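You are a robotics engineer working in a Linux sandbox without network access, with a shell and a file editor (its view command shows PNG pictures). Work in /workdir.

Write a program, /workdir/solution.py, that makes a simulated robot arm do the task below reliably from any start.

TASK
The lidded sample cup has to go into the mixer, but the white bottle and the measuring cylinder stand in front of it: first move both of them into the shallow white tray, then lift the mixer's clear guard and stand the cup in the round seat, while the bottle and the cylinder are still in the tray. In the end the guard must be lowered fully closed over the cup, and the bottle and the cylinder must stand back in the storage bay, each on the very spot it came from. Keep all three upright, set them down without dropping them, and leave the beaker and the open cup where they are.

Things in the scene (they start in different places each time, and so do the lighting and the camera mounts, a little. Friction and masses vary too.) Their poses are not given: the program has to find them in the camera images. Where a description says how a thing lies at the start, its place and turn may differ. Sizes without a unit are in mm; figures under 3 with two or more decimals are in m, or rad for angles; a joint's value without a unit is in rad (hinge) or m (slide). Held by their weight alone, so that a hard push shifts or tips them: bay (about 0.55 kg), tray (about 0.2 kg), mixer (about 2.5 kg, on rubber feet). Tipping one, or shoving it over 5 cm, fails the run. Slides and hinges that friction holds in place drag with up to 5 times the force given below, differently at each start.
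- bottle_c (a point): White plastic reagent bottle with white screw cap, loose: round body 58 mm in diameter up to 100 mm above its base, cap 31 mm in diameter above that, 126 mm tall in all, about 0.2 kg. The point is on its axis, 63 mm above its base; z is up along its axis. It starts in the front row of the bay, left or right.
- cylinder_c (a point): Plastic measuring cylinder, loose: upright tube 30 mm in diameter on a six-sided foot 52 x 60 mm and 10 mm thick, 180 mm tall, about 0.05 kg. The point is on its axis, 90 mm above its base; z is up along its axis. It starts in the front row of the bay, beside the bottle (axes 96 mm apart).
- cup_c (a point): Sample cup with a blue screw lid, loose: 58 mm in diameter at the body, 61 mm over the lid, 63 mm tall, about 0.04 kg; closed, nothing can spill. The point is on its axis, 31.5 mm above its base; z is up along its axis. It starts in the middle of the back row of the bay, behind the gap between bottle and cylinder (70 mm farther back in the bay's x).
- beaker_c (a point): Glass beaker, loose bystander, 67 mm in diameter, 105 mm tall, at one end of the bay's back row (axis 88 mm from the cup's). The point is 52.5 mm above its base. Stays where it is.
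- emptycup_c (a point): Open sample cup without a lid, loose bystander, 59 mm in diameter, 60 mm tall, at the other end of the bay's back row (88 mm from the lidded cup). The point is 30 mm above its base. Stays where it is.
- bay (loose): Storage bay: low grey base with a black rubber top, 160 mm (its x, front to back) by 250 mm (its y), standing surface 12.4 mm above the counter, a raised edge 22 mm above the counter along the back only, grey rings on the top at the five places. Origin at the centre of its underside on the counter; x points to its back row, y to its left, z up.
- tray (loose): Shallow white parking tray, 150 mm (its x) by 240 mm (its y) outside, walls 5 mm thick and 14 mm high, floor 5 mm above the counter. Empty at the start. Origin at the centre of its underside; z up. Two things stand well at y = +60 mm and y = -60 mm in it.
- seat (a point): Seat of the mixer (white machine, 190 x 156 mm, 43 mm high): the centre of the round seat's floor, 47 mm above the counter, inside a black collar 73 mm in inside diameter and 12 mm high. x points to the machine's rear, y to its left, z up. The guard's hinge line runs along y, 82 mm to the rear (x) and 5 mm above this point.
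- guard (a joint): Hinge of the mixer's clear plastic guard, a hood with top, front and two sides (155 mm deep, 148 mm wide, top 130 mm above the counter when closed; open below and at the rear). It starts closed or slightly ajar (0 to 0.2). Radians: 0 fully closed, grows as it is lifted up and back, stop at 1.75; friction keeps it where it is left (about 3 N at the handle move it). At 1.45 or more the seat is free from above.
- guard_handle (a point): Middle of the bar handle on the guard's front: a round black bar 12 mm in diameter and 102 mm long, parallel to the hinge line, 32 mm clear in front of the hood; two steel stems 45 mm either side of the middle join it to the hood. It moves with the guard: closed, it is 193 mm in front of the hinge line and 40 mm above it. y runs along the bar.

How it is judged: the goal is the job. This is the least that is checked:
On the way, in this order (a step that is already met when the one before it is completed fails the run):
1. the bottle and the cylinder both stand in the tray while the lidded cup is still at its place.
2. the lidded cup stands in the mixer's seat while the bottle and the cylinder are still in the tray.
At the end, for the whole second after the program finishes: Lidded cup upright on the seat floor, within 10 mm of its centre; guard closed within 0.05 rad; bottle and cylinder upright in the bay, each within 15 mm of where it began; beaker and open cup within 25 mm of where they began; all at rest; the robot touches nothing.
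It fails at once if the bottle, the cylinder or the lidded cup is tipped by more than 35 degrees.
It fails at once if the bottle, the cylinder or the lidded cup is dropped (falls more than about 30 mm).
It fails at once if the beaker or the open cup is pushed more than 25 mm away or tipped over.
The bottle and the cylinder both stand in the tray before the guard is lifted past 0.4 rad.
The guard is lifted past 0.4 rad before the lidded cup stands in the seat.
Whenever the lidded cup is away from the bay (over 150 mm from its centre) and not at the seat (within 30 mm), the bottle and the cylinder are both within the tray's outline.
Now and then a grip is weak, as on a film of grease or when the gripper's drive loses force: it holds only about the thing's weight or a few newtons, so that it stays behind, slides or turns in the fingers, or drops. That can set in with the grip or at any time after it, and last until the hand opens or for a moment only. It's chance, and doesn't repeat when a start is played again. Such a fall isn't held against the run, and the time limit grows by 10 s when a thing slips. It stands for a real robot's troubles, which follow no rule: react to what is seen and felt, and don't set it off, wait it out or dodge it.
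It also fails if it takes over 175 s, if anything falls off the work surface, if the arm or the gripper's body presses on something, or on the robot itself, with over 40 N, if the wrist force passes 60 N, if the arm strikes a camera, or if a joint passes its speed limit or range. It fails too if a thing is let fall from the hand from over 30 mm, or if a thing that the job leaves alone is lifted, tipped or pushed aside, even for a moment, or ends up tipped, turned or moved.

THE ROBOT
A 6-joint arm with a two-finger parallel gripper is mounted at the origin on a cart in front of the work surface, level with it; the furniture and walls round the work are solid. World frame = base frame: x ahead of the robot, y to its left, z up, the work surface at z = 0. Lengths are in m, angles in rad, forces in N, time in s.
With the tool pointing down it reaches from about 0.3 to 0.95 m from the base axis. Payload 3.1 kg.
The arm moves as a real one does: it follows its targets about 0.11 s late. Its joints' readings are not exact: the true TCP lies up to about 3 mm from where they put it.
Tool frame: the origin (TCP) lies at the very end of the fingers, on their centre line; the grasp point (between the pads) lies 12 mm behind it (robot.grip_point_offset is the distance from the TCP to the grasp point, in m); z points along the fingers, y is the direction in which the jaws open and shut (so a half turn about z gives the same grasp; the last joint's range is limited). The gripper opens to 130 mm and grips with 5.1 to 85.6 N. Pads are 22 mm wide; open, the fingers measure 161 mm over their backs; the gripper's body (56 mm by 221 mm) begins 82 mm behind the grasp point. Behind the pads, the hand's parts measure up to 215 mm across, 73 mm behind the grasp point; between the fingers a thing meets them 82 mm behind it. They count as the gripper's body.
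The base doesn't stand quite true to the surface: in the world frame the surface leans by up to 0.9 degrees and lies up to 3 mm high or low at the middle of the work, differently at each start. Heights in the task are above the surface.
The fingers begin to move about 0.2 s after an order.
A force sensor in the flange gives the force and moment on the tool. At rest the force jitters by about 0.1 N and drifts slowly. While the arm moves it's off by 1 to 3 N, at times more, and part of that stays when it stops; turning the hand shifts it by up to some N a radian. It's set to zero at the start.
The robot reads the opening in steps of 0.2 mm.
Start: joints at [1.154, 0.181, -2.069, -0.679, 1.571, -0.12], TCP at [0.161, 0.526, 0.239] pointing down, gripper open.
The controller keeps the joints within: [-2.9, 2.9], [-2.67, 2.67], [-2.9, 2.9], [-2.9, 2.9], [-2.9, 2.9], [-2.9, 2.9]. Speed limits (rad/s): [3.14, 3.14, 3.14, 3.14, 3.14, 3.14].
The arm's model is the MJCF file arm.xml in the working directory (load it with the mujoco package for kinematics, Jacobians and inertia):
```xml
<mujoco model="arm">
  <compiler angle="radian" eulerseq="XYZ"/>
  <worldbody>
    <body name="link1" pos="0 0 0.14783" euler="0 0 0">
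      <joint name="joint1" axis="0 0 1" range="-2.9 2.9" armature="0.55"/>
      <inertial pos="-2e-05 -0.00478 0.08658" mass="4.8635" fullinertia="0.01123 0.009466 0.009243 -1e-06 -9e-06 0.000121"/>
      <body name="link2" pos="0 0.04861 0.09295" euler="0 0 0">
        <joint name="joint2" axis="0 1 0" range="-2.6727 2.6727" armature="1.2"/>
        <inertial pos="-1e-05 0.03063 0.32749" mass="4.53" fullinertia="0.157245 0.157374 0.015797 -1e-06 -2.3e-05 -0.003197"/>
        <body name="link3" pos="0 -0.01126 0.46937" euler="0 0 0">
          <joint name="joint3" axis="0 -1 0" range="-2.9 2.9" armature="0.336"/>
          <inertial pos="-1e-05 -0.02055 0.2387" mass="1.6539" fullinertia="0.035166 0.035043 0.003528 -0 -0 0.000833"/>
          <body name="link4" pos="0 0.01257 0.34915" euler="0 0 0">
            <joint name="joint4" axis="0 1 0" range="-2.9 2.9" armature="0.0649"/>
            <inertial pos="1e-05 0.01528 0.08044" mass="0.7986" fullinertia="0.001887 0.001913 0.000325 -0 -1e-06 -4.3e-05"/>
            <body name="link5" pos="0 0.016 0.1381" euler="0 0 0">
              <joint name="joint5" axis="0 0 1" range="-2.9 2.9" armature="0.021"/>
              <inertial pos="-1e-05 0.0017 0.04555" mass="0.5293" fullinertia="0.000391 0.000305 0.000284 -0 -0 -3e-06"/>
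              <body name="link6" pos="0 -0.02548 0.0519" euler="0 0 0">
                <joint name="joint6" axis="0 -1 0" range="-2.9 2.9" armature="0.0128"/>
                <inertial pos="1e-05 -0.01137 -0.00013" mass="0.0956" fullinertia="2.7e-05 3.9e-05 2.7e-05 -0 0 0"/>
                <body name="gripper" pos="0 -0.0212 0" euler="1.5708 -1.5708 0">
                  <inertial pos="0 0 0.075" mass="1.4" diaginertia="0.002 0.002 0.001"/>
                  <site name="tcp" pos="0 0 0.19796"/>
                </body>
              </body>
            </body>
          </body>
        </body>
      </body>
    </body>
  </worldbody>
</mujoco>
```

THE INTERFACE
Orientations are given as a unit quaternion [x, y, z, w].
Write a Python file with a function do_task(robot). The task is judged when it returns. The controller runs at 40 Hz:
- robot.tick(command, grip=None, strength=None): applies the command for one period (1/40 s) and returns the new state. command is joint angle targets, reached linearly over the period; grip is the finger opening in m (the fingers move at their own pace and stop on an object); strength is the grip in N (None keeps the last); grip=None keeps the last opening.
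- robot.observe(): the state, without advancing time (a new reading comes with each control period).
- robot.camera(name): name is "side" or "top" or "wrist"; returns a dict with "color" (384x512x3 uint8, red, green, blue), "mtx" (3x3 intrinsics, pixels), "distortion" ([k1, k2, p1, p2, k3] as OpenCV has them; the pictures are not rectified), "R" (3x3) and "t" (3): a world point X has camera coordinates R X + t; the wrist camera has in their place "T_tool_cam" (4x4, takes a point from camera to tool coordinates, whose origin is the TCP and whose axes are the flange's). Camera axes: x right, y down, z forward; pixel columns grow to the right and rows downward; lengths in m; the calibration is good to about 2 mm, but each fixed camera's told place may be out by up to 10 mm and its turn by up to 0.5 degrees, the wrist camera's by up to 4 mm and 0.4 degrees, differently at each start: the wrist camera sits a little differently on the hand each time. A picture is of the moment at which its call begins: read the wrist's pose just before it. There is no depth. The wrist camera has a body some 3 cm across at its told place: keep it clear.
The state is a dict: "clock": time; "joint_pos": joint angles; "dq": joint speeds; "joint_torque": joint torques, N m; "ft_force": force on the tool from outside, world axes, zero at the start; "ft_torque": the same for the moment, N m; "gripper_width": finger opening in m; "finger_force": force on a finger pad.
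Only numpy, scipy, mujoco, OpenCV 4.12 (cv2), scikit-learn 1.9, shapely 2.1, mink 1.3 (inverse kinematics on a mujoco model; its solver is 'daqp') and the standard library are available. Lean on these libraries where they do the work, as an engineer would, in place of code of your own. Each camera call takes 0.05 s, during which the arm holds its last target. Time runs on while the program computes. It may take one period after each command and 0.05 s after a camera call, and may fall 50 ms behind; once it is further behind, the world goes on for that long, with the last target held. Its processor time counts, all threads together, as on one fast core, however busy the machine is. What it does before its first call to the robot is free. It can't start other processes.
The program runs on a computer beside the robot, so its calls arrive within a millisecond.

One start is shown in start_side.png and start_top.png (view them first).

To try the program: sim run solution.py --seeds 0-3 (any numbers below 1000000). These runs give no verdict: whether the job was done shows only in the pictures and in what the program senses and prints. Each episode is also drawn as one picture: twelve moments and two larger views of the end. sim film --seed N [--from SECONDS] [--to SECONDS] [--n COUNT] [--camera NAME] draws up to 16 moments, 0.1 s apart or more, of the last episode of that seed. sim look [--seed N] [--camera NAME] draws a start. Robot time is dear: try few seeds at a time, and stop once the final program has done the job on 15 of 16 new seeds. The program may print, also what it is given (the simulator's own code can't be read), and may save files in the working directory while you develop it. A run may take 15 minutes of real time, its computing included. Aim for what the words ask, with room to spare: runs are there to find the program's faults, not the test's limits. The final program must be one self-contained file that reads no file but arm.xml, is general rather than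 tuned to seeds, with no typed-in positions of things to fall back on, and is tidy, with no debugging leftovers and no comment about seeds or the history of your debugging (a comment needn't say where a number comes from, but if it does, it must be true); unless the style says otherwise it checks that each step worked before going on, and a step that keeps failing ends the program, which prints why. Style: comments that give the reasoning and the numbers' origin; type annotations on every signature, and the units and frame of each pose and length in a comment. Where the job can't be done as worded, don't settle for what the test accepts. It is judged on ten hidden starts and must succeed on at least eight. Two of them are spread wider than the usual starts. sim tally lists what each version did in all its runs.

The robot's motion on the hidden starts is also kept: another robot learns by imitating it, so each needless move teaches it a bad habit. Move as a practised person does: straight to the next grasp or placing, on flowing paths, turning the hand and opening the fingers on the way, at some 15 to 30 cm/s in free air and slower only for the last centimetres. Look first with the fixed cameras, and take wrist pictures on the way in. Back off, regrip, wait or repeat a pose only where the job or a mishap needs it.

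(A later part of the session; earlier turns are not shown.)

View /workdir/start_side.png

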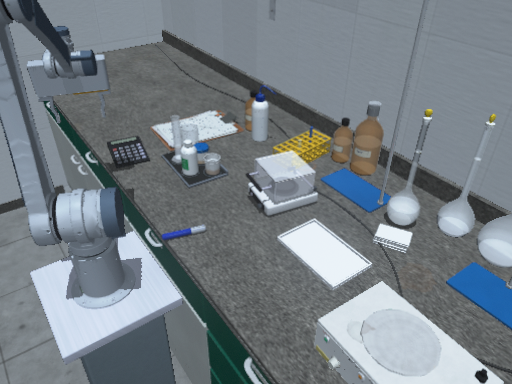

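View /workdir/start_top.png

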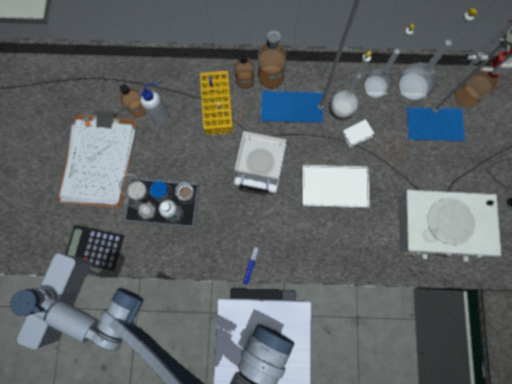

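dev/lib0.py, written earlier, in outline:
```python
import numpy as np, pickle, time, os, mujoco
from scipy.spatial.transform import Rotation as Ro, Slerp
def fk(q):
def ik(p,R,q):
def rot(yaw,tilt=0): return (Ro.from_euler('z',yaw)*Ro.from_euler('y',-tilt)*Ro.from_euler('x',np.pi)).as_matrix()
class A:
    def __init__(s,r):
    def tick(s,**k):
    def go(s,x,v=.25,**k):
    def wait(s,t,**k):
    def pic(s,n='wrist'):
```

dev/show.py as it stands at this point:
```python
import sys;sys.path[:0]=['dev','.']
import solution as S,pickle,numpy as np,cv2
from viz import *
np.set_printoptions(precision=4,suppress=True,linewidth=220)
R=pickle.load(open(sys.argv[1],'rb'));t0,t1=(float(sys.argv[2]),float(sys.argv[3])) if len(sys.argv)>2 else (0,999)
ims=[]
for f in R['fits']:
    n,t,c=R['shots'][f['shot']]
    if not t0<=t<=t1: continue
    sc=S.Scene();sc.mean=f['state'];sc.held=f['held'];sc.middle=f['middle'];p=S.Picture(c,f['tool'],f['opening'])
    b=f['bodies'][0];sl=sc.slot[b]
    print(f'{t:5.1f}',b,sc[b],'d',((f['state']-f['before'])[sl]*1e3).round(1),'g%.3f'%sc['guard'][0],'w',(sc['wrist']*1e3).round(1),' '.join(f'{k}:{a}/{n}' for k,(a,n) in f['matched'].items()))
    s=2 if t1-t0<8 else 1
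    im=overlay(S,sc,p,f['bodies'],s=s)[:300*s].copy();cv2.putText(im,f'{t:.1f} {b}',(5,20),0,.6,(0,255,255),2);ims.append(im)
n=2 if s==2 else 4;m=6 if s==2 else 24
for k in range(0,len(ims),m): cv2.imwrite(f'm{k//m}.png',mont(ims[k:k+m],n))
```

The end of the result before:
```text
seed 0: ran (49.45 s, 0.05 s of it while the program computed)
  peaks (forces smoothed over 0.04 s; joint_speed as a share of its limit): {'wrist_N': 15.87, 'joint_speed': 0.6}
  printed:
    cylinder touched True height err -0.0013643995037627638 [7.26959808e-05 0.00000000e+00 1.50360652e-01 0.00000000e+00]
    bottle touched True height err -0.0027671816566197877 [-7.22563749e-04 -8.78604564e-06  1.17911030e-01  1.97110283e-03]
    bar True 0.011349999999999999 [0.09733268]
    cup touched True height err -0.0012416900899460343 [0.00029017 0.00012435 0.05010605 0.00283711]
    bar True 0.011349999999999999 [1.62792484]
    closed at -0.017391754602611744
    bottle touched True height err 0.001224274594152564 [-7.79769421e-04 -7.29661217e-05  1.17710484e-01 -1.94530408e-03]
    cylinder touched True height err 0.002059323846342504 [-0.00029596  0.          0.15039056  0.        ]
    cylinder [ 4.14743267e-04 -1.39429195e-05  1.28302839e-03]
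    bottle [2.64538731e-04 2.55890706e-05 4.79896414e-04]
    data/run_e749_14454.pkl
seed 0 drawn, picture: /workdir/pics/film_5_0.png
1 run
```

```bash
cd /workdir; cat > dev/plot.py <<'E'
import sys;sys.path[:0]=['dev','.']
import pickle,numpy as np,cv2
from lib0 import fk
R=pickle.load(open(sys.argv[1],'rb'));T=R['ticks'];t0,t1=(float(sys.argv[2]),float(sys.argv[3])) if len(sys.argv)>2 else (0,999)
T=[x for x in T if t0<=x['clock']<=t1]
t=np.array([x['clock'] for x in T]);P=np.array([fk(x['joint_pos'])[:3,3] for x in T]);F=np.array([x['ft_force'] for x in T])
v=np.r_[0,np.linalg.norm(np.diff(P,axis=0),axis=1)/np.diff(t)]
def panel(ys,lab,h=190,W=1900):
    im=np.full((h,W,3),255,'u1');ys=np.array(ys,float);lo,hi=ys.min(),ys.max()+1e-9
    for s in np.arange(np.ceil(t[0]),t[-1],2 if t[-1]-t[0]>15 else .5):
        x=int((s-t[0])/(t[-1]-t[0])*(W-1));cv2.line(im,(x,0),(x,h),(225,)*3);cv2.putText(im,f'{s:g}',(x,h-2),0,.35,(0,0,0))
    for y,c in zip(ys,[(0,0,220),(0,160,0),(220,0,0)]):
        cv2.polylines(im,[np.c_[(t-t[0])/(t[-1]-t[0])*(W-1),(h-15)-(y-lo)/(hi-lo)*(h-25)].astype('i4')],False,c,1,cv2.LINE_AA)
    cv2.putText(im,f'{lab} {lo:.3f}..{hi:.3f}',(5,14),0,.5,(0,0,0));return im
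rows=[panel(P.T,'xyz'),panel([v],'speed'),panel(F.T,'F',300),panel([[x['gripper_width'] for x in T]],'width'),panel([[x['finger_force'] for x in T]],'ff',120)]
im=np.full((520,1900,3),255,'u1')
cv2.polylines(im,[np.c_[(0.65-P[:,1])*800,(0.82-P[:,0])*750].astype('i4')],False,(0,0,0),1,cv2.LINE_AA)
cv2.polylines(im,[np.c_[950+(0.65-P[:,1])*800,450-P[:,2]*1000].astype('i4')],False,(0,0,0),1,cv2.LINE_AA)
cv2.imwrite('plot.png',np.vstack(rows+[im]))
E
f=$(ls -t data/run*|head -1); python dev/show.py $f; python dev/plot.py $f; python - <<E
import pickle,numpy as np
np.set_printoptions(precision=4,suppress=True)
print(np.array(pickle.load(open('$f','rb'))['log'])[::4])
E
```

View /workdir/plot.png

View /workdir/m0.png

View /workdir/m1.png

View /workdir/pics/film_5_0.png

```text
  0.0 bay [ 0.441  -0.2143 -0.4638 -0.0001] d [ 3.4 -2.5 24.9 -0.1] g0.100 w [0. 0. 0. 0. 0. 0.] rubber:34/34 lid:56/64
  0.0 tray [0.482  0.3394 0.0854 0.0001] d [ -1.9  -0.8 -19.3   0.1] g0.100 w [0. 0. 0. 0. 0. 0.] tray:64/64
  0.0 mixer [ 0.5693  0.0163 -0.203   0.0001] d [-2.3 -1.   6.5  0.1] g0.105 w [0. 0. 0. 0. 0. 0.] seat:53/64 hood:48/64 bar:46/64
  2.6 bay [ 0.4397 -0.214  -0.4514 -0.    ] d [ 1.2  0.7 10.4  0.1] g0.101 w [ 0.9  0.5  0.7 -0.1 -0.   0.5] rubber:16/16 lid:15/15 flank:39/44 cap:27/31
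  2.9 bay [ 0.4391 -0.2136 -0.4507 -0.    ] d [-0.6  0.4  0.7  0. ] g0.100 w [ 2.  -0.7  2.9 -0.  -0.2  0.6] rubber:19/19 lid:51/51 flank:53/64 cap:60/64
  3.1 bay [ 0.4387 -0.2133 -0.4486 -0.    ] d [-0.3  0.3  2.1  0. ] g0.100 w [ 3.1 -2.4  5.6  0.  -0.3  0.5] rubber:24/24 lid:64/64 flank:64/64 cap:64/64
  4.3 cylinder [0.0001 0.     0.1504 0.    ] d [0. 0. 0. 0.] g0.100 w [ 3.1 -2.4  5.6  0.  -0.3  0.5] 
  4.7 cylinder [0.0001 0.     0.1504 0.    ] d [0. 0. 0. 0.] g0.100 w [ 3.1 -2.4  5.6  0.  -0.3  0.5] 
  7.0 cylinder [0.0001 0.     0.1504 0.    ] d [0. 0. 0. 0.] g0.100 w [ 3.1 -2.4  5.6  0.  -0.3  0.5] 
  7.0 tray [0.4771 0.3403 0.0968 0.0004] d [-2.8  0.6 10.2  0.3] g0.100 w [ 4.8 -3.4  5.6  0.2 -0.2  1. ] tray:37/37
  7.5 cylinder [0.0001 0.     0.1504 0.    ] d [0. 0. 0. 0.] g0.100 w [ 4.8 -3.4  5.6  0.2 -0.2  1. ] 
  7.5 tray [0.4767 0.3414 0.096  0.0005] d [-0.4  1.1 -0.8  0.1] g0.100 w [ 5.6 -3.4  5.3 -0.1 -0.2  1.2] tray:39/39
 10.7 bay [ 0.4385 -0.2123 -0.4487 -0.0004] d [0. 0. 0. 0.] g0.100 w [ 5.6 -3.4  5.3 -0.1 -0.2  1.2] 
 10.9 bay [ 0.4385 -0.2122 -0.4497 -0.0004] d [-0.   0.1 -1.  -0. ] g0.100 w [ 5.6 -3.6  5.8 -0.2 -0.2  1.1] rubber:12/12
 11.2 bay [ 0.4386 -0.2122 -0.4498 -0.0004] d [ 0.1  0.  -0.1 -0. ] g0.099 w [ 5.8 -3.5  5.7 -0.2 -0.2  1.1] rubber:16/16 flank:17/17
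 12.2 bottle [-0.0008  0.      0.118  -0.0037] d [-0.1  0.   0.4 -3.7] g0.101 w [ 6.4 -2.   6.1 -0.8 -0.2  0.8] flank:22/27 cap:13/13
 12.7 bottle [-0.0008  0.      0.1183  0.0033] d [0.  0.  0.4 7. ] g0.102 w [ 6.5 -0.7  6.4 -1.1 -0.2  0.7] flank:24/26 cap:13/13
 14.1 bottle [-0.0008  0.      0.1182  0.0032] d [-0.  -0.  -0.2 -0. ] g0.103 w [ 6.6  0.3  6.6 -1.3 -0.2  0.8] flank:26/26 cap:12/13
 14.1 tray [0.4767 0.3412 0.0945 0.0006] d [-0.1 -0.6 -0.9  0. ] g0.103 w [ 6.1 -0.2  7.1 -1.2 -0.3  0.7] tray:24/24
 14.6 bottle [-0.0007 -0.      0.1179  0.0021] d [ 0.1 -0.  -0.2 -0.8] g0.103 w [ 6.3  0.8  7.4 -1.5 -0.3  0.8] flank:27/28 cap:12/14
 14.6 tray [0.4769 0.3411 0.0942 0.0006] d [ 0.  -0.1 -0.1  0. ] g0.103 w [ 6.2  0.9  7.6 -1.5 -0.3  0.8] tray:33/33
 16.9 mixer [ 0.5681  0.0195 -0.1999  0.0001] d [0. 0. 0. 0.] g0.103 w [ 6.2  0.9  7.6 -1.5 -0.3  0.8] 
 17.2 mixer [ 0.5721  0.0189 -0.1907  0.0003] d [ 4.  -0.6  9.2  0.2] g0.097 w [ 6.4  0.9  7.7 -1.5 -0.3  0.7] seat:30/36 hood:12/29 bar:17/18
 21.9 mixer [ 0.5713  0.019  -0.1945  0.0007] d [-0.9  0.1 -3.7  0.4] g1.630 w [ 5.5  1.6  9.2 -1.6 -0.4  0.1] seat:64/64 hood:22/33 bar:30/30
 22.5 bay [ 0.4391 -0.2123 -0.4514 -0.0006] d [-0.1 -0.  -0.  -0. ] g1.630 w [ 5.4  1.4  9.1 -1.6 -0.4  0. ] rubber:16/17 lid:49/49
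 22.8 bay [ 0.439  -0.2123 -0.4515 -0.0006] d [-0.1 -0.  -0.1 -0. ] g1.630 w [ 5.3  1.1  9.2 -1.5 -0.4  0. ] rubber:15/15 lid:48/48
 23.8 cup [-0.0005  0.0002  0.0508 -0.0001] d [ 0.2  0.2  0.3 -0.1] g1.630 w [ 5.4  1.6  9.3 -1.8 -0.2  0. ] lid:17/17
 24.5 cup [-0.0005  0.0002  0.0507  0.0006] d [ 0.   0.  -0.2  0.6] g1.630 w [ 5.4  1.6  9.4 -1.8 -0.2  0.1] lid:16/16
 25.6 cup [-0.0005  0.0002  0.0506  0.0015] d [ 0.   0.  -0.1  0.9] g1.630 w [ 5.4  1.7  9.4 -1.9 -0.2  0.2] lid:16/16
 25.6 mixer [ 0.5709  0.0194 -0.1945  0.0008] d [-0.1  0.6  0.2  0.2] g1.629 w [ 5.4  2.   9.3 -2.  -0.8  0.1] seat:39/41
 26.0 cup [0.0003 0.0002 0.0502 0.0029] d [ 0.1  0.  -0.3  1.4] g1.629 w [ 5.4  2.   9.4 -2.  -0.8  0.2] lid:16/16
 26.0 mixer [ 0.5708  0.0194 -0.1949  0.0009] d [-0.1  0.1 -0.4  0.1] g1.629 w [ 5.7  2.1  9.2 -2.1 -0.8  0.3] seat:45/45 hood:3/11
 28.6 mixer [ 0.5707  0.0194 -0.1955  0.0013] d [-0.1 -0.1 -0.6  0.3] g1.628 w [ 4.7  1.2  9.1 -1.9 -1.   0.3] seat:44/44 hood:48/58 bar:62/64 lid:61/61
 29.1 mixer [ 0.5707  0.0194 -0.1956  0.0013] d [ 0.   0.  -0.1  0. ] g1.628 w [ 4.6  1.2  9.1 -1.9 -1.1  0.4] seat:47/47 hood:35/43 bar:32/32
 34.5 bottle [0.4832 0.2828 0.0031 0.    ] d [0.5 1.4 1.  0. ] g0.000 w [ 4.7  0.6  9.1 -1.8 -0.9  0.5] tray:30/30 flank:45/60 cap:64/64
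 34.7 bottle [0.4829 0.2826 0.0034 0.    ] d [-0.3 -0.2  0.2  0. ] g0.000 w [ 4.7  0.3  9.  -1.7 -0.9  0.4] tray:36/36 flank:53/64 cap:64/64
 35.9 bottle [-0.0007 -0.      0.117  -0.0008] d [-0.3 -0.  -0.2 -0.8] g0.000 w [ 4.7  0.5  9.  -1.8 -0.9  0.5] flank:26/26 cap:13/13
 36.3 bottle [-0.0007 -0.0001  0.117  -0.0002] d [ 0.  -0.  -0.1  0.7] g0.000 w [ 4.7  0.6  9.1 -1.8 -0.9  0.5] flank:26/26 cap:12/12
 37.7 bottle [-0.0008 -0.0001  0.1172 -0.0015] d [-0.1 -0.   0.3 -1.3] g0.000 w [ 4.7  0.7  9.1 -1.8 -0.9  0.5] flank:26/26 cap:13/13
 37.7 bay [ 0.4386 -0.2119 -0.4518 -0.0009] d [ 0.   0.1 -0.3 -0. ] g0.000 w [ 4.8  0.7  9.3 -1.8 -0.9  0.5] rubber:9/9
 38.2 bottle [-0.0008 -0.0001  0.1177 -0.0019] d [ 0.   0.   0.5 -0.4] g0.000 w [ 4.7  0.7  9.1 -1.8 -0.9  0.5] flank:24/26 cap:13/13
 38.2 bay [ 0.4386 -0.2119 -0.4515 -0.0009] d [ 0.  -0.   0.1  0. ] g0.000 w [ 4.7  0.7  9.1 -1.8 -0.9  0.5] rubber:11/11
 41.4 cylinder [0.4703 0.4007 0.0038 0.    ] d [-0.8 -1.   0.4  0. ] g0.000 w [ 4.7  0.6  9.1 -1.8 -1.   0.5] tray:54/54 rim:50/64
 41.7 cylinder [0.4702 0.4006 0.0042 0.    ] d [-0.1 -0.1  0.4  0. ] g0.000 w [ 4.7  0.5  9.  -1.7 -1.   0.5] tray:41/41 rim:46/64
 42.8 cylinder [-0.0003  0.      0.1504  0.    ] d [0. 0. 0. 0.] g0.000 w [ 4.7  0.5  9.  -1.7 -1.   0.5] 
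 43.3 cylinder [-0.0003  0.      0.1504  0.    ] d [0. 0. 0. 0.] g0.000 w [ 4.7  0.5  9.  -1.7 -1.   0.5] 
 45.6 cylinder [-0.0003  0.      0.1504  0.    ] d [0. 0. 0. 0.] g0.000 w [ 4.7  0.5  9.  -1.7 -1.   0.5] 
 45.6 bay [ 0.4386 -0.2119 -0.4514 -0.001 ] d [ 0.  -0.   0.1  0. ] g0.000 w [ 4.7  0.5  9.  -1.7 -1.   0.5] rubber:19/19
 46.0 cylinder [-0.0003  0.      0.1504  0.    ] d [0. 0. 0. 0.] g0.000 w [ 4.7  0.5  9.  -1.7 -1.   0.5] 
 46.0 bay [ 0.4386 -0.2119 -0.4513 -0.001 ] d [-0.1 -0.   0.1 -0. ] g0.000 w [ 4.7  0.4  9.  -1.7 -1.   0.5] rubber:18/18
 48.0 bay [ 0.4385 -0.212  -0.4517 -0.0009] d [-0.1 -0.  -0.4  0.1] g0.000 w [ 5.   0.4  9.2 -1.7 -0.8  0.5] rubber:20/20 flank:62/64 cap:64/64 rim:59/64
[[ 0.0979  0.      3.5022 -0.4365  0.4489  0.0113]
 [ 0.11    0.0003  3.7484  0.0052  1.566   0.0113]
 [ 0.1542 -0.0001 -5.825  -6.3502  4.6723  0.0113]
 [ 0.23   -0.0005 -4.3229 -7.1208  4.216   0.0113]
 [ 0.316  -0.0005  2.7282 -7.3364  4.5285  0.0113]
 [ 0.4023  0.      7.0935 -7.7445  3.1587  0.0113]
 [ 0.4885  0.0014 10.5172 -8.2022  0.8156  0.0113]
 [ 0.5748  0.0023  5.7075 -7.0455  2.1335  0.0113]
 [ 0.661   0.0027  4.6683 -6.3856  1.7828  0.0113]
 [ 0.7473  0.0038 10.2139 -8.5356  0.8657  0.0113]
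 [ 0.8335  0.0042  2.4456 -7.0183  0.6468  0.0113]
 [ 0.9198  0.0039 -6.7053 -5.048   2.2089  0.0113]
 [ 1.006   0.0038 -0.3951 -5.7996  1.6216  0.0113]
 [ 1.0923  0.0038  1.3523 -5.7635  0.2054  0.0113]
 [ 1.1785  0.0039  3.0532 -6.0676  0.7577  0.0113]
 [ 1.2648  0.004   3.6038 -6.4562 -0.7652  0.0113]
 [ 1.351   0.0042  2.5    -5.1576  0.2557  0.0113]
 [ 1.4371  0.0043  2.7283 -4.6676 -1.6374  0.0113]
 [ 1.515   0.0045  3.8384 -5.2951 -0.8386  0.0113]
 [ 1.5705  0.0046  3.8554 -4.364   0.0991  0.0113]
 [ 1.6064  0.0046  3.3366 -4.2891 -0.3155  0.0113]
 [ 1.6193  0.0046  3.1149 -3.5419 -0.7437  0.0113]
 [ 1.6243  0.      2.0179 -0.6226 -0.2328  0.0113]
 [ 1.5976  0.0003  5.7773  2.6244 -0.0505  0.0113]
 [ 1.5361  0.0007  4.3534  6.7983 -0.355   0.0113]
 [ 1.4524  0.0008  3.4502  6.585   0.2673  0.0113]
 [ 1.3661  0.0009  3.6998  5.6165  1.3149  0.0113]
 [ 1.2799  0.001   4.8418  5.3833  0.2485  0.0113]
 [ 1.1936  0.0014  5.8437  5.9434  0.1244  0.0113]
 [ 1.1074  0.0017  5.2537  5.408   0.0299  0.0113]
 [ 1.0211  0.0021  5.5615  6.0405  0.7204  0.0113]
 [ 0.9349  0.0022  1.3285  5.377   1.5417  0.0113]
 [ 0.8486  0.0023  1.1716  5.6093  0.2527  0.0113]
 [ 0.7624  0.0024  0.9547  6.3827  0.4178  0.0113]
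 [ 0.6761  0.0024  2.0693  5.6282 -0.2943  0.0113]
 [ 0.5899  0.0022 -5.9624  4.8744  1.0725  0.0113]
 [ 0.5036  0.0021  0.9381  5.8651  0.5743  0.0113]
 [ 0.4174  0.0021  0.618   4.8328  0.7279  0.0113]
 [ 0.3311  0.0021  2.5934  5.0021 -0.0508  0.0113]
 [ 0.245   0.0021  1.1524  5.4063  0.3025  0.0113]
 [ 0.1664  0.0021  1.448   5.4155  0.1849  0.0113]
 [ 0.1101  0.0021 -1.073   2.8185 -0.1968  0.0113]
 [ 0.0723  0.0021 -1.3338  3.9325 -0.1473  0.0113]
 [ 0.0469  0.0021 -0.9721  4.7975  0.2688  0.0113]
 [ 0.03    0.0021 -1.14    4.419  -0.1301  0.0113]
 [ 0.0182  0.0021 -1.2613  4.458  -0.2039  0.0113]
 [ 0.008   0.0021 -1.5095  4.9865  0.176   0.0113]
 [-0.0022  0.0021 -1.303   3.9276 -0.3024  0.0113]
 [-0.0123  0.0021 -0.1224  4.9174 -0.0172  0.0113]]
```

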